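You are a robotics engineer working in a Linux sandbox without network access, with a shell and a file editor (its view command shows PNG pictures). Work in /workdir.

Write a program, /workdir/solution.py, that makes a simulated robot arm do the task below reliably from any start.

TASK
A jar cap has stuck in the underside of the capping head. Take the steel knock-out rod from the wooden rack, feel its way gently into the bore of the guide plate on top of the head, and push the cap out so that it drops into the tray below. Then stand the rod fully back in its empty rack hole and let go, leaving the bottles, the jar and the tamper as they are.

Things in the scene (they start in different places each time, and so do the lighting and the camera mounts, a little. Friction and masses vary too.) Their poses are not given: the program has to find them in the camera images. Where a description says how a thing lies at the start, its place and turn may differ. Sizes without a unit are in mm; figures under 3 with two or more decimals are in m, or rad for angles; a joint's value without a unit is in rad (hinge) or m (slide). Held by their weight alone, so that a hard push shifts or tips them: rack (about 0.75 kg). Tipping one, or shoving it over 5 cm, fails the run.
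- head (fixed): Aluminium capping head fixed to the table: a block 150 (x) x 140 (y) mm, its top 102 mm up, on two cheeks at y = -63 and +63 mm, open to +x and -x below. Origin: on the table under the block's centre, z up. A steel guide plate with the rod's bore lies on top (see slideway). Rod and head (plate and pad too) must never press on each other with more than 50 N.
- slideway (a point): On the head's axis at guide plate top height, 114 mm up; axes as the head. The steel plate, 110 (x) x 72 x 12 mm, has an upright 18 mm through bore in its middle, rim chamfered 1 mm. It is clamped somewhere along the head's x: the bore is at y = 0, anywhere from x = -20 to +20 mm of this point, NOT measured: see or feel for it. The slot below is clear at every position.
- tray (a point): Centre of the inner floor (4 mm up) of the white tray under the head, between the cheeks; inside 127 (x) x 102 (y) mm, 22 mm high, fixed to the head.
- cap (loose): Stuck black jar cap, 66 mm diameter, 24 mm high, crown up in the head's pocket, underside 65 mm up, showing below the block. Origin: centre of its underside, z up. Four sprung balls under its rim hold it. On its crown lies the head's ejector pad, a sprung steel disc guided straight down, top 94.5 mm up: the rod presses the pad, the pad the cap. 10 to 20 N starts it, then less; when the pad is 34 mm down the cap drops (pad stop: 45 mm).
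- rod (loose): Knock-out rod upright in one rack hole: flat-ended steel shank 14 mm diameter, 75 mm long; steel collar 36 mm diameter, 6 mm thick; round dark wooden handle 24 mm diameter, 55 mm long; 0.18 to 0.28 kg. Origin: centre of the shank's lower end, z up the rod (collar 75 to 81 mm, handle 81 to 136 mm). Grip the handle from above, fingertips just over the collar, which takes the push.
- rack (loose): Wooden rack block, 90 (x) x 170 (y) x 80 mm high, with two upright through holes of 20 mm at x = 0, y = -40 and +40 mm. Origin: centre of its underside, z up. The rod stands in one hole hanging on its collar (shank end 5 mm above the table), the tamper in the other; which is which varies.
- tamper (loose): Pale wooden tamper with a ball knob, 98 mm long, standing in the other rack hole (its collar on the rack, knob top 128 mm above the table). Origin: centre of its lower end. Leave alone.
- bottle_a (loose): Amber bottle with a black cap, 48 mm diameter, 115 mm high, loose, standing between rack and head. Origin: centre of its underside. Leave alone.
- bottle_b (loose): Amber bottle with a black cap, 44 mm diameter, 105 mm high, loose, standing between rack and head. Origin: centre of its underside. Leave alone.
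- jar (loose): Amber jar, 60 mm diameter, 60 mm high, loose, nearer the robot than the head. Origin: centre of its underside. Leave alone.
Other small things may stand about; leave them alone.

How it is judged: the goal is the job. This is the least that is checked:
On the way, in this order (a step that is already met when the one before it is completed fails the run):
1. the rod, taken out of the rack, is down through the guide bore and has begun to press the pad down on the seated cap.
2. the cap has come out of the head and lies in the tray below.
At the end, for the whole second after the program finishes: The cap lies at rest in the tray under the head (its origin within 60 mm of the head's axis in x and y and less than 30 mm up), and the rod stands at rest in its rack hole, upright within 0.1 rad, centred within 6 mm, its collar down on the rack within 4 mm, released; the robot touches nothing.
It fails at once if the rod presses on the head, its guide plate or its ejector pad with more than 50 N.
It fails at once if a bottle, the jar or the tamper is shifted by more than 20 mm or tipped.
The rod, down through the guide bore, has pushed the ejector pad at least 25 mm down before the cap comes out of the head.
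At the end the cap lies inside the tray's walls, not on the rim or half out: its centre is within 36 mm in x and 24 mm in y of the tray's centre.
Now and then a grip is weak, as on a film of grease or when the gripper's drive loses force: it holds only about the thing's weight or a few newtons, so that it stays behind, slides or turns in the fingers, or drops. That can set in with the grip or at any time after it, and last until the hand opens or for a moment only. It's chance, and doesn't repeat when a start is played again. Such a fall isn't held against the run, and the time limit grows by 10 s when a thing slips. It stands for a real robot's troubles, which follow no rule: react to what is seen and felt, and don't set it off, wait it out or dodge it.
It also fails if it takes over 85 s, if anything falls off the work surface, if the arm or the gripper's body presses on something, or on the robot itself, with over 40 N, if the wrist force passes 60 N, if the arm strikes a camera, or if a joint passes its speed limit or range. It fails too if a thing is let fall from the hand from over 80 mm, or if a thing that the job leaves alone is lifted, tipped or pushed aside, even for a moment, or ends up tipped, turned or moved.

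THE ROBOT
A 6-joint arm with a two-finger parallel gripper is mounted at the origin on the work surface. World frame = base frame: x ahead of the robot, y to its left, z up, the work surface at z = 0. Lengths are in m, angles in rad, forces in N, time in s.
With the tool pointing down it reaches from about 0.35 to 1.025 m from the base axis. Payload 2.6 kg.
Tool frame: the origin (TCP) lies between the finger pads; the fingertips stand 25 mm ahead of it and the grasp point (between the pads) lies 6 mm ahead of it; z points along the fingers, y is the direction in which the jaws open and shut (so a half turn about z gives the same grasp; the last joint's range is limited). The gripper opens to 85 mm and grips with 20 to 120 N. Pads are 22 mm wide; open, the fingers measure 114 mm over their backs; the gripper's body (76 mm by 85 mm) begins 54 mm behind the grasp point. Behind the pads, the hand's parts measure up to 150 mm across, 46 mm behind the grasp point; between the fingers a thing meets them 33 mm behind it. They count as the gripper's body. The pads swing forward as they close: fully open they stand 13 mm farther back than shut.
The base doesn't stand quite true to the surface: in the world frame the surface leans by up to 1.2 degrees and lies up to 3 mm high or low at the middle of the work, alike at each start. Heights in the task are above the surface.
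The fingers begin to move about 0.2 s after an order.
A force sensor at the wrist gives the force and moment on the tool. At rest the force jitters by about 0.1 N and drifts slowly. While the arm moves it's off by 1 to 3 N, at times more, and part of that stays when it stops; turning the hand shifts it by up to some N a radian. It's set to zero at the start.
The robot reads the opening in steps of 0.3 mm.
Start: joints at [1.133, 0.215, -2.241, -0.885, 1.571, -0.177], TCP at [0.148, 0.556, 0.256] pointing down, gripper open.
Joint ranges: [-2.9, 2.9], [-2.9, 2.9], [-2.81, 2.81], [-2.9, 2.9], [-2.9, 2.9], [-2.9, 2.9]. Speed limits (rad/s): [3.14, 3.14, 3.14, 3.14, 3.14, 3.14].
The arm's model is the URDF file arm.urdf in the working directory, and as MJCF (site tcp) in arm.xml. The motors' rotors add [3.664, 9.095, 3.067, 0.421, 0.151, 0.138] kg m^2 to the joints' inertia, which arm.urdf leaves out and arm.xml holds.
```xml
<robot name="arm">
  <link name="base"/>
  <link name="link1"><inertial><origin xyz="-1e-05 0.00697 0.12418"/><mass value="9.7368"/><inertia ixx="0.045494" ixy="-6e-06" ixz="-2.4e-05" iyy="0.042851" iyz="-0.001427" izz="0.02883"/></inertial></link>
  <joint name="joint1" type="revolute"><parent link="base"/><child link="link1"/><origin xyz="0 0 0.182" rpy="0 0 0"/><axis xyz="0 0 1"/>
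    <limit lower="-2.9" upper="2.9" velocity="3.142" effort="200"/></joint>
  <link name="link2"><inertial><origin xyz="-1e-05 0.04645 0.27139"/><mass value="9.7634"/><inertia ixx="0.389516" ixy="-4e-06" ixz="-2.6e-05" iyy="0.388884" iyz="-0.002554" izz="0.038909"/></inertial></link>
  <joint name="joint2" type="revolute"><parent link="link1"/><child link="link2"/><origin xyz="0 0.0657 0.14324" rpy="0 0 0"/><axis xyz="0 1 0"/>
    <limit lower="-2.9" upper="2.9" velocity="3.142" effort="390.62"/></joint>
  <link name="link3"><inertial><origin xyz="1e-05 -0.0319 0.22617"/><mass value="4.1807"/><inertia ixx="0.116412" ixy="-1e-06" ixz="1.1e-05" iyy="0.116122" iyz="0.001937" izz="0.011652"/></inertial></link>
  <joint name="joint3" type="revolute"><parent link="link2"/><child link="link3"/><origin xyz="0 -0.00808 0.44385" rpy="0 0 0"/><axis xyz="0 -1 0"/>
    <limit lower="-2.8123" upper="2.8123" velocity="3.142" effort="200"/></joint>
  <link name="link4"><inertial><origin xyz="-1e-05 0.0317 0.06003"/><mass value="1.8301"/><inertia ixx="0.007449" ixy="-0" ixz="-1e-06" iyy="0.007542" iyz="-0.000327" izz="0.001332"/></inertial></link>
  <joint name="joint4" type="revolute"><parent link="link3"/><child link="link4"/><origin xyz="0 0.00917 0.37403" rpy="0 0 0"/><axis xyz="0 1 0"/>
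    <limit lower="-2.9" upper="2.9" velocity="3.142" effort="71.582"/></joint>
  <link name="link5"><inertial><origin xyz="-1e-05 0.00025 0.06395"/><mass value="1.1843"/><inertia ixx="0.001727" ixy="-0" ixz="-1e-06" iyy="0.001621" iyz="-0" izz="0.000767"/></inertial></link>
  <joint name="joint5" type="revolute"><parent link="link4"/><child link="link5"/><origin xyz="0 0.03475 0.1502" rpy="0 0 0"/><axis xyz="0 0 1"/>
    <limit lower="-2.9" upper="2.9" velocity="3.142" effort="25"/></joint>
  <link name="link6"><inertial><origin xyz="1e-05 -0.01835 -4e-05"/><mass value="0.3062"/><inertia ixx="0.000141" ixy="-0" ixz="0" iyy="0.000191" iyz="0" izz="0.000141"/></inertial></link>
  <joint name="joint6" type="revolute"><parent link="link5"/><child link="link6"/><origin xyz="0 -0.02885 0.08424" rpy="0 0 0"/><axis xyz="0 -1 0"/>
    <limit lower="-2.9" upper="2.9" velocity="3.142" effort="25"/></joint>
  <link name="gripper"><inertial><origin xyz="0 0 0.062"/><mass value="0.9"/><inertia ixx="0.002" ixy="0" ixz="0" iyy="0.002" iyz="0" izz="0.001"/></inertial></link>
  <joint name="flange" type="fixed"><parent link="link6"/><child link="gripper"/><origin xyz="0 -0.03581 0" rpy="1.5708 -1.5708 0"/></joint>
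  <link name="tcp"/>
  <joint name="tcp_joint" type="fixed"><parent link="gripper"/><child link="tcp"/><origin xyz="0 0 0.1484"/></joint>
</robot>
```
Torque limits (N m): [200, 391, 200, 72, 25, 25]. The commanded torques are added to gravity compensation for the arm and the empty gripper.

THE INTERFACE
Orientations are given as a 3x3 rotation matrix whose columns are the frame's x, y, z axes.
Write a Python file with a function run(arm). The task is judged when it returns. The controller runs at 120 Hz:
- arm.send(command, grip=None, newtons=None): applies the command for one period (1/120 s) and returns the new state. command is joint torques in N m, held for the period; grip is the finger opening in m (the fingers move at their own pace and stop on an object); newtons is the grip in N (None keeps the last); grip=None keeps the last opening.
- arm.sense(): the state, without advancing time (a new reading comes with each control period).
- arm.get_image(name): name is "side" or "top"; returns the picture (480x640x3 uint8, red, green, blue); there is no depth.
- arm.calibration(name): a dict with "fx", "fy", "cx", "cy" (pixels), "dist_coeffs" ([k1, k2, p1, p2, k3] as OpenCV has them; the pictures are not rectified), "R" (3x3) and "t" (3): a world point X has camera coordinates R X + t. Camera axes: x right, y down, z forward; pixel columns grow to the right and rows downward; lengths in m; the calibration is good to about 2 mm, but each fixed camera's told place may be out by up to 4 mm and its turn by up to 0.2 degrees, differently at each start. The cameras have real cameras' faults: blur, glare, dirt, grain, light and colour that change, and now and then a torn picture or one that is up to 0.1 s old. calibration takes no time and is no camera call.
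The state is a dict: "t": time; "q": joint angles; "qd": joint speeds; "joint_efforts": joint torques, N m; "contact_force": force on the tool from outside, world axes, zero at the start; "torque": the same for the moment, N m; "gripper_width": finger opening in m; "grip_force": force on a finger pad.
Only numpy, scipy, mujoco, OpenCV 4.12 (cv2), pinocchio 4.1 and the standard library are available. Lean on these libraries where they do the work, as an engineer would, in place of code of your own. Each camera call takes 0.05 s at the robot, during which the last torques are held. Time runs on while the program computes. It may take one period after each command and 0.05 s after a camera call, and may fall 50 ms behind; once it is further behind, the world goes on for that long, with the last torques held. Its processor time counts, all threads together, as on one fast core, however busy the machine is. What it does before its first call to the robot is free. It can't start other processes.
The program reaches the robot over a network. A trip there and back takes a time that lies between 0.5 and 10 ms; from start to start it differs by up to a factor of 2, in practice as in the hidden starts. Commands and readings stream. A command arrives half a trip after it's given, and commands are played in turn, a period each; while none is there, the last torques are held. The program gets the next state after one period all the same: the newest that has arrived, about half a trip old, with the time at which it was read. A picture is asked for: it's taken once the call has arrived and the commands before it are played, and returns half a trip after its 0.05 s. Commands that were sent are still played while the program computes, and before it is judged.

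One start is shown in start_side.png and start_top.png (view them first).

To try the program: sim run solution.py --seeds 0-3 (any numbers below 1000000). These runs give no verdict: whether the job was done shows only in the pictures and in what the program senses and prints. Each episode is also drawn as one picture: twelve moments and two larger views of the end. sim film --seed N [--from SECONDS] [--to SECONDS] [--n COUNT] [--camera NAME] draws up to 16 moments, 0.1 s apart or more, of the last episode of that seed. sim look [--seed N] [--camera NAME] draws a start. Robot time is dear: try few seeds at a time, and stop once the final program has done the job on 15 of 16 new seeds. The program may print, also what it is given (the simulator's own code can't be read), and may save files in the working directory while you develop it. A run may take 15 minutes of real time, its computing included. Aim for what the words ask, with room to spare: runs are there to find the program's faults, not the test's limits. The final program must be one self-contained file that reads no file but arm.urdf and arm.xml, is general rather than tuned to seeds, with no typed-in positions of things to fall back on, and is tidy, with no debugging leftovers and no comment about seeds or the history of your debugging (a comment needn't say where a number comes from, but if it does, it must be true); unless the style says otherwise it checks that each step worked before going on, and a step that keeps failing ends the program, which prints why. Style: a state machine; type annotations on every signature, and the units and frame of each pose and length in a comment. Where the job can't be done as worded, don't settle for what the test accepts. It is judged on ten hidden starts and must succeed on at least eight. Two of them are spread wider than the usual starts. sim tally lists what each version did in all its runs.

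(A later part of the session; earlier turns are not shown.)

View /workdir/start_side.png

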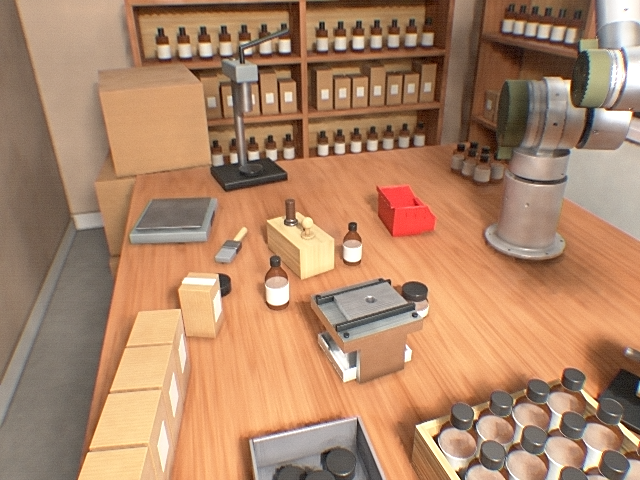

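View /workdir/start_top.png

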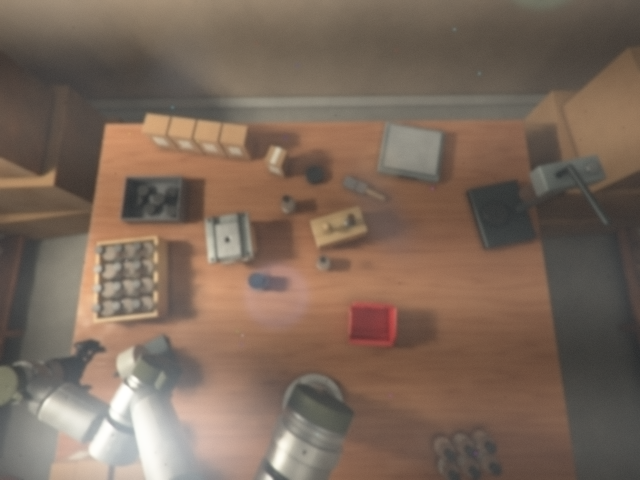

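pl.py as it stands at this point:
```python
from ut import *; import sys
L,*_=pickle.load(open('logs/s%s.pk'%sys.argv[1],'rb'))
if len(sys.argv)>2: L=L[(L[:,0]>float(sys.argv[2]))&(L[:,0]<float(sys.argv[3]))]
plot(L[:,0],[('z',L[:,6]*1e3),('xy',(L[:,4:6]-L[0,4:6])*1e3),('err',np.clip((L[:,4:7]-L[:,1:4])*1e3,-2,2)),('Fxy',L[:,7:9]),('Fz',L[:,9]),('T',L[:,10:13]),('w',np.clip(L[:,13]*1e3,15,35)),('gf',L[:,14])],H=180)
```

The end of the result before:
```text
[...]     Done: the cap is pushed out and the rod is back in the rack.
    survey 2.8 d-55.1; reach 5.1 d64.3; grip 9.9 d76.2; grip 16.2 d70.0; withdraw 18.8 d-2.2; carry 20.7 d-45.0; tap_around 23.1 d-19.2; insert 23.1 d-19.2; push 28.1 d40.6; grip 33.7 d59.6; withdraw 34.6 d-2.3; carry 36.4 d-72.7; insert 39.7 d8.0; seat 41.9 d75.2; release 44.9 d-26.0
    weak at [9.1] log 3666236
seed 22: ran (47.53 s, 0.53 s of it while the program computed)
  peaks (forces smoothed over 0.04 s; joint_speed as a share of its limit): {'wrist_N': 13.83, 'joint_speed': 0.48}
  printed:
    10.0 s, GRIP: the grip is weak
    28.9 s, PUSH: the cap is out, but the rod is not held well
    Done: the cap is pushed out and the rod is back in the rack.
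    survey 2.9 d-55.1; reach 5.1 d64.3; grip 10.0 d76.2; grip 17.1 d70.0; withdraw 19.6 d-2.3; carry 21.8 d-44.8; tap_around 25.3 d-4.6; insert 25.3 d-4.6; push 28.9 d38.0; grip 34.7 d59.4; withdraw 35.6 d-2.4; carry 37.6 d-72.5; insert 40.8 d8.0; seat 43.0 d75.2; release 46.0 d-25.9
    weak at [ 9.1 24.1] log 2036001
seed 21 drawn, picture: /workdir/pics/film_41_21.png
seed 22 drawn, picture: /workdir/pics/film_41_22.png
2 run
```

```bash
cd /workdir; python pl.py 172210 18 32; cp a.png b.png; python pl.py 2036001 19 36
```

View /workdir/b.png

View /workdir/a.png

```text
Traceback (most recent call last):
  File "/workdir/pl.py", line 4, in <module>
    plot(L[:,0],[('z',L[:,6]*1e3),('xy',(L[:,4:6]-L[0,4:6])*1e3),('err',np.clip((L[:,4:7]-L[:,1:4])*1e3,-2,2)),('Fxy',L[:,7:9]),('Fz',L[:,9]),('T',L[:,10:13]),('w',np.clip(L[:,13]*1e3,15,35)),('gf',L[:,14])],H=180)
    ~~~~^^^^^^^^^^^^^^^^^^^^^^^^^^^^^^^^^^^^^^^^^^^^^^^^^^^^^^^^^^^^^^^^^^^^^^^^^^^^^^^^^^^^^^^^^^^^^^^^^^^^^^^^^^^^^^^^^^^^^^^^^^^^^^^^^^^^^^^^^^^^^^^^^^^^^^^^^^^^^^^^^^^^^^^^^^^^^^^^^^^^^^^^^^^^^^^^^^^^^^^^^^^^^^
  File "/workdir/ut.py", line 21, in plot
    y=int(H-14-(v-lo)/(hi-lo)*(H-28)); cv2.line(im,(60,y),(W,y),(200,)*3); cv2.putText(im,'%.3g'%v,(0,y+4),0,.4,(0,0,0))
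                                       ~~~~~~~~^^^^^^^^^^^^^^^^^^^^^^^^^^
cv2.error: OpenCV(4.12.0) :-1: error: (-5:Bad argument) in function 'line'
> Overload resolution failed:
>  - Can't parse 'pt1'. Sequence item with index 1 has a wrong type
>  - Can't parse 'pt1'. Sequence item with index 1 has a wrong type
```

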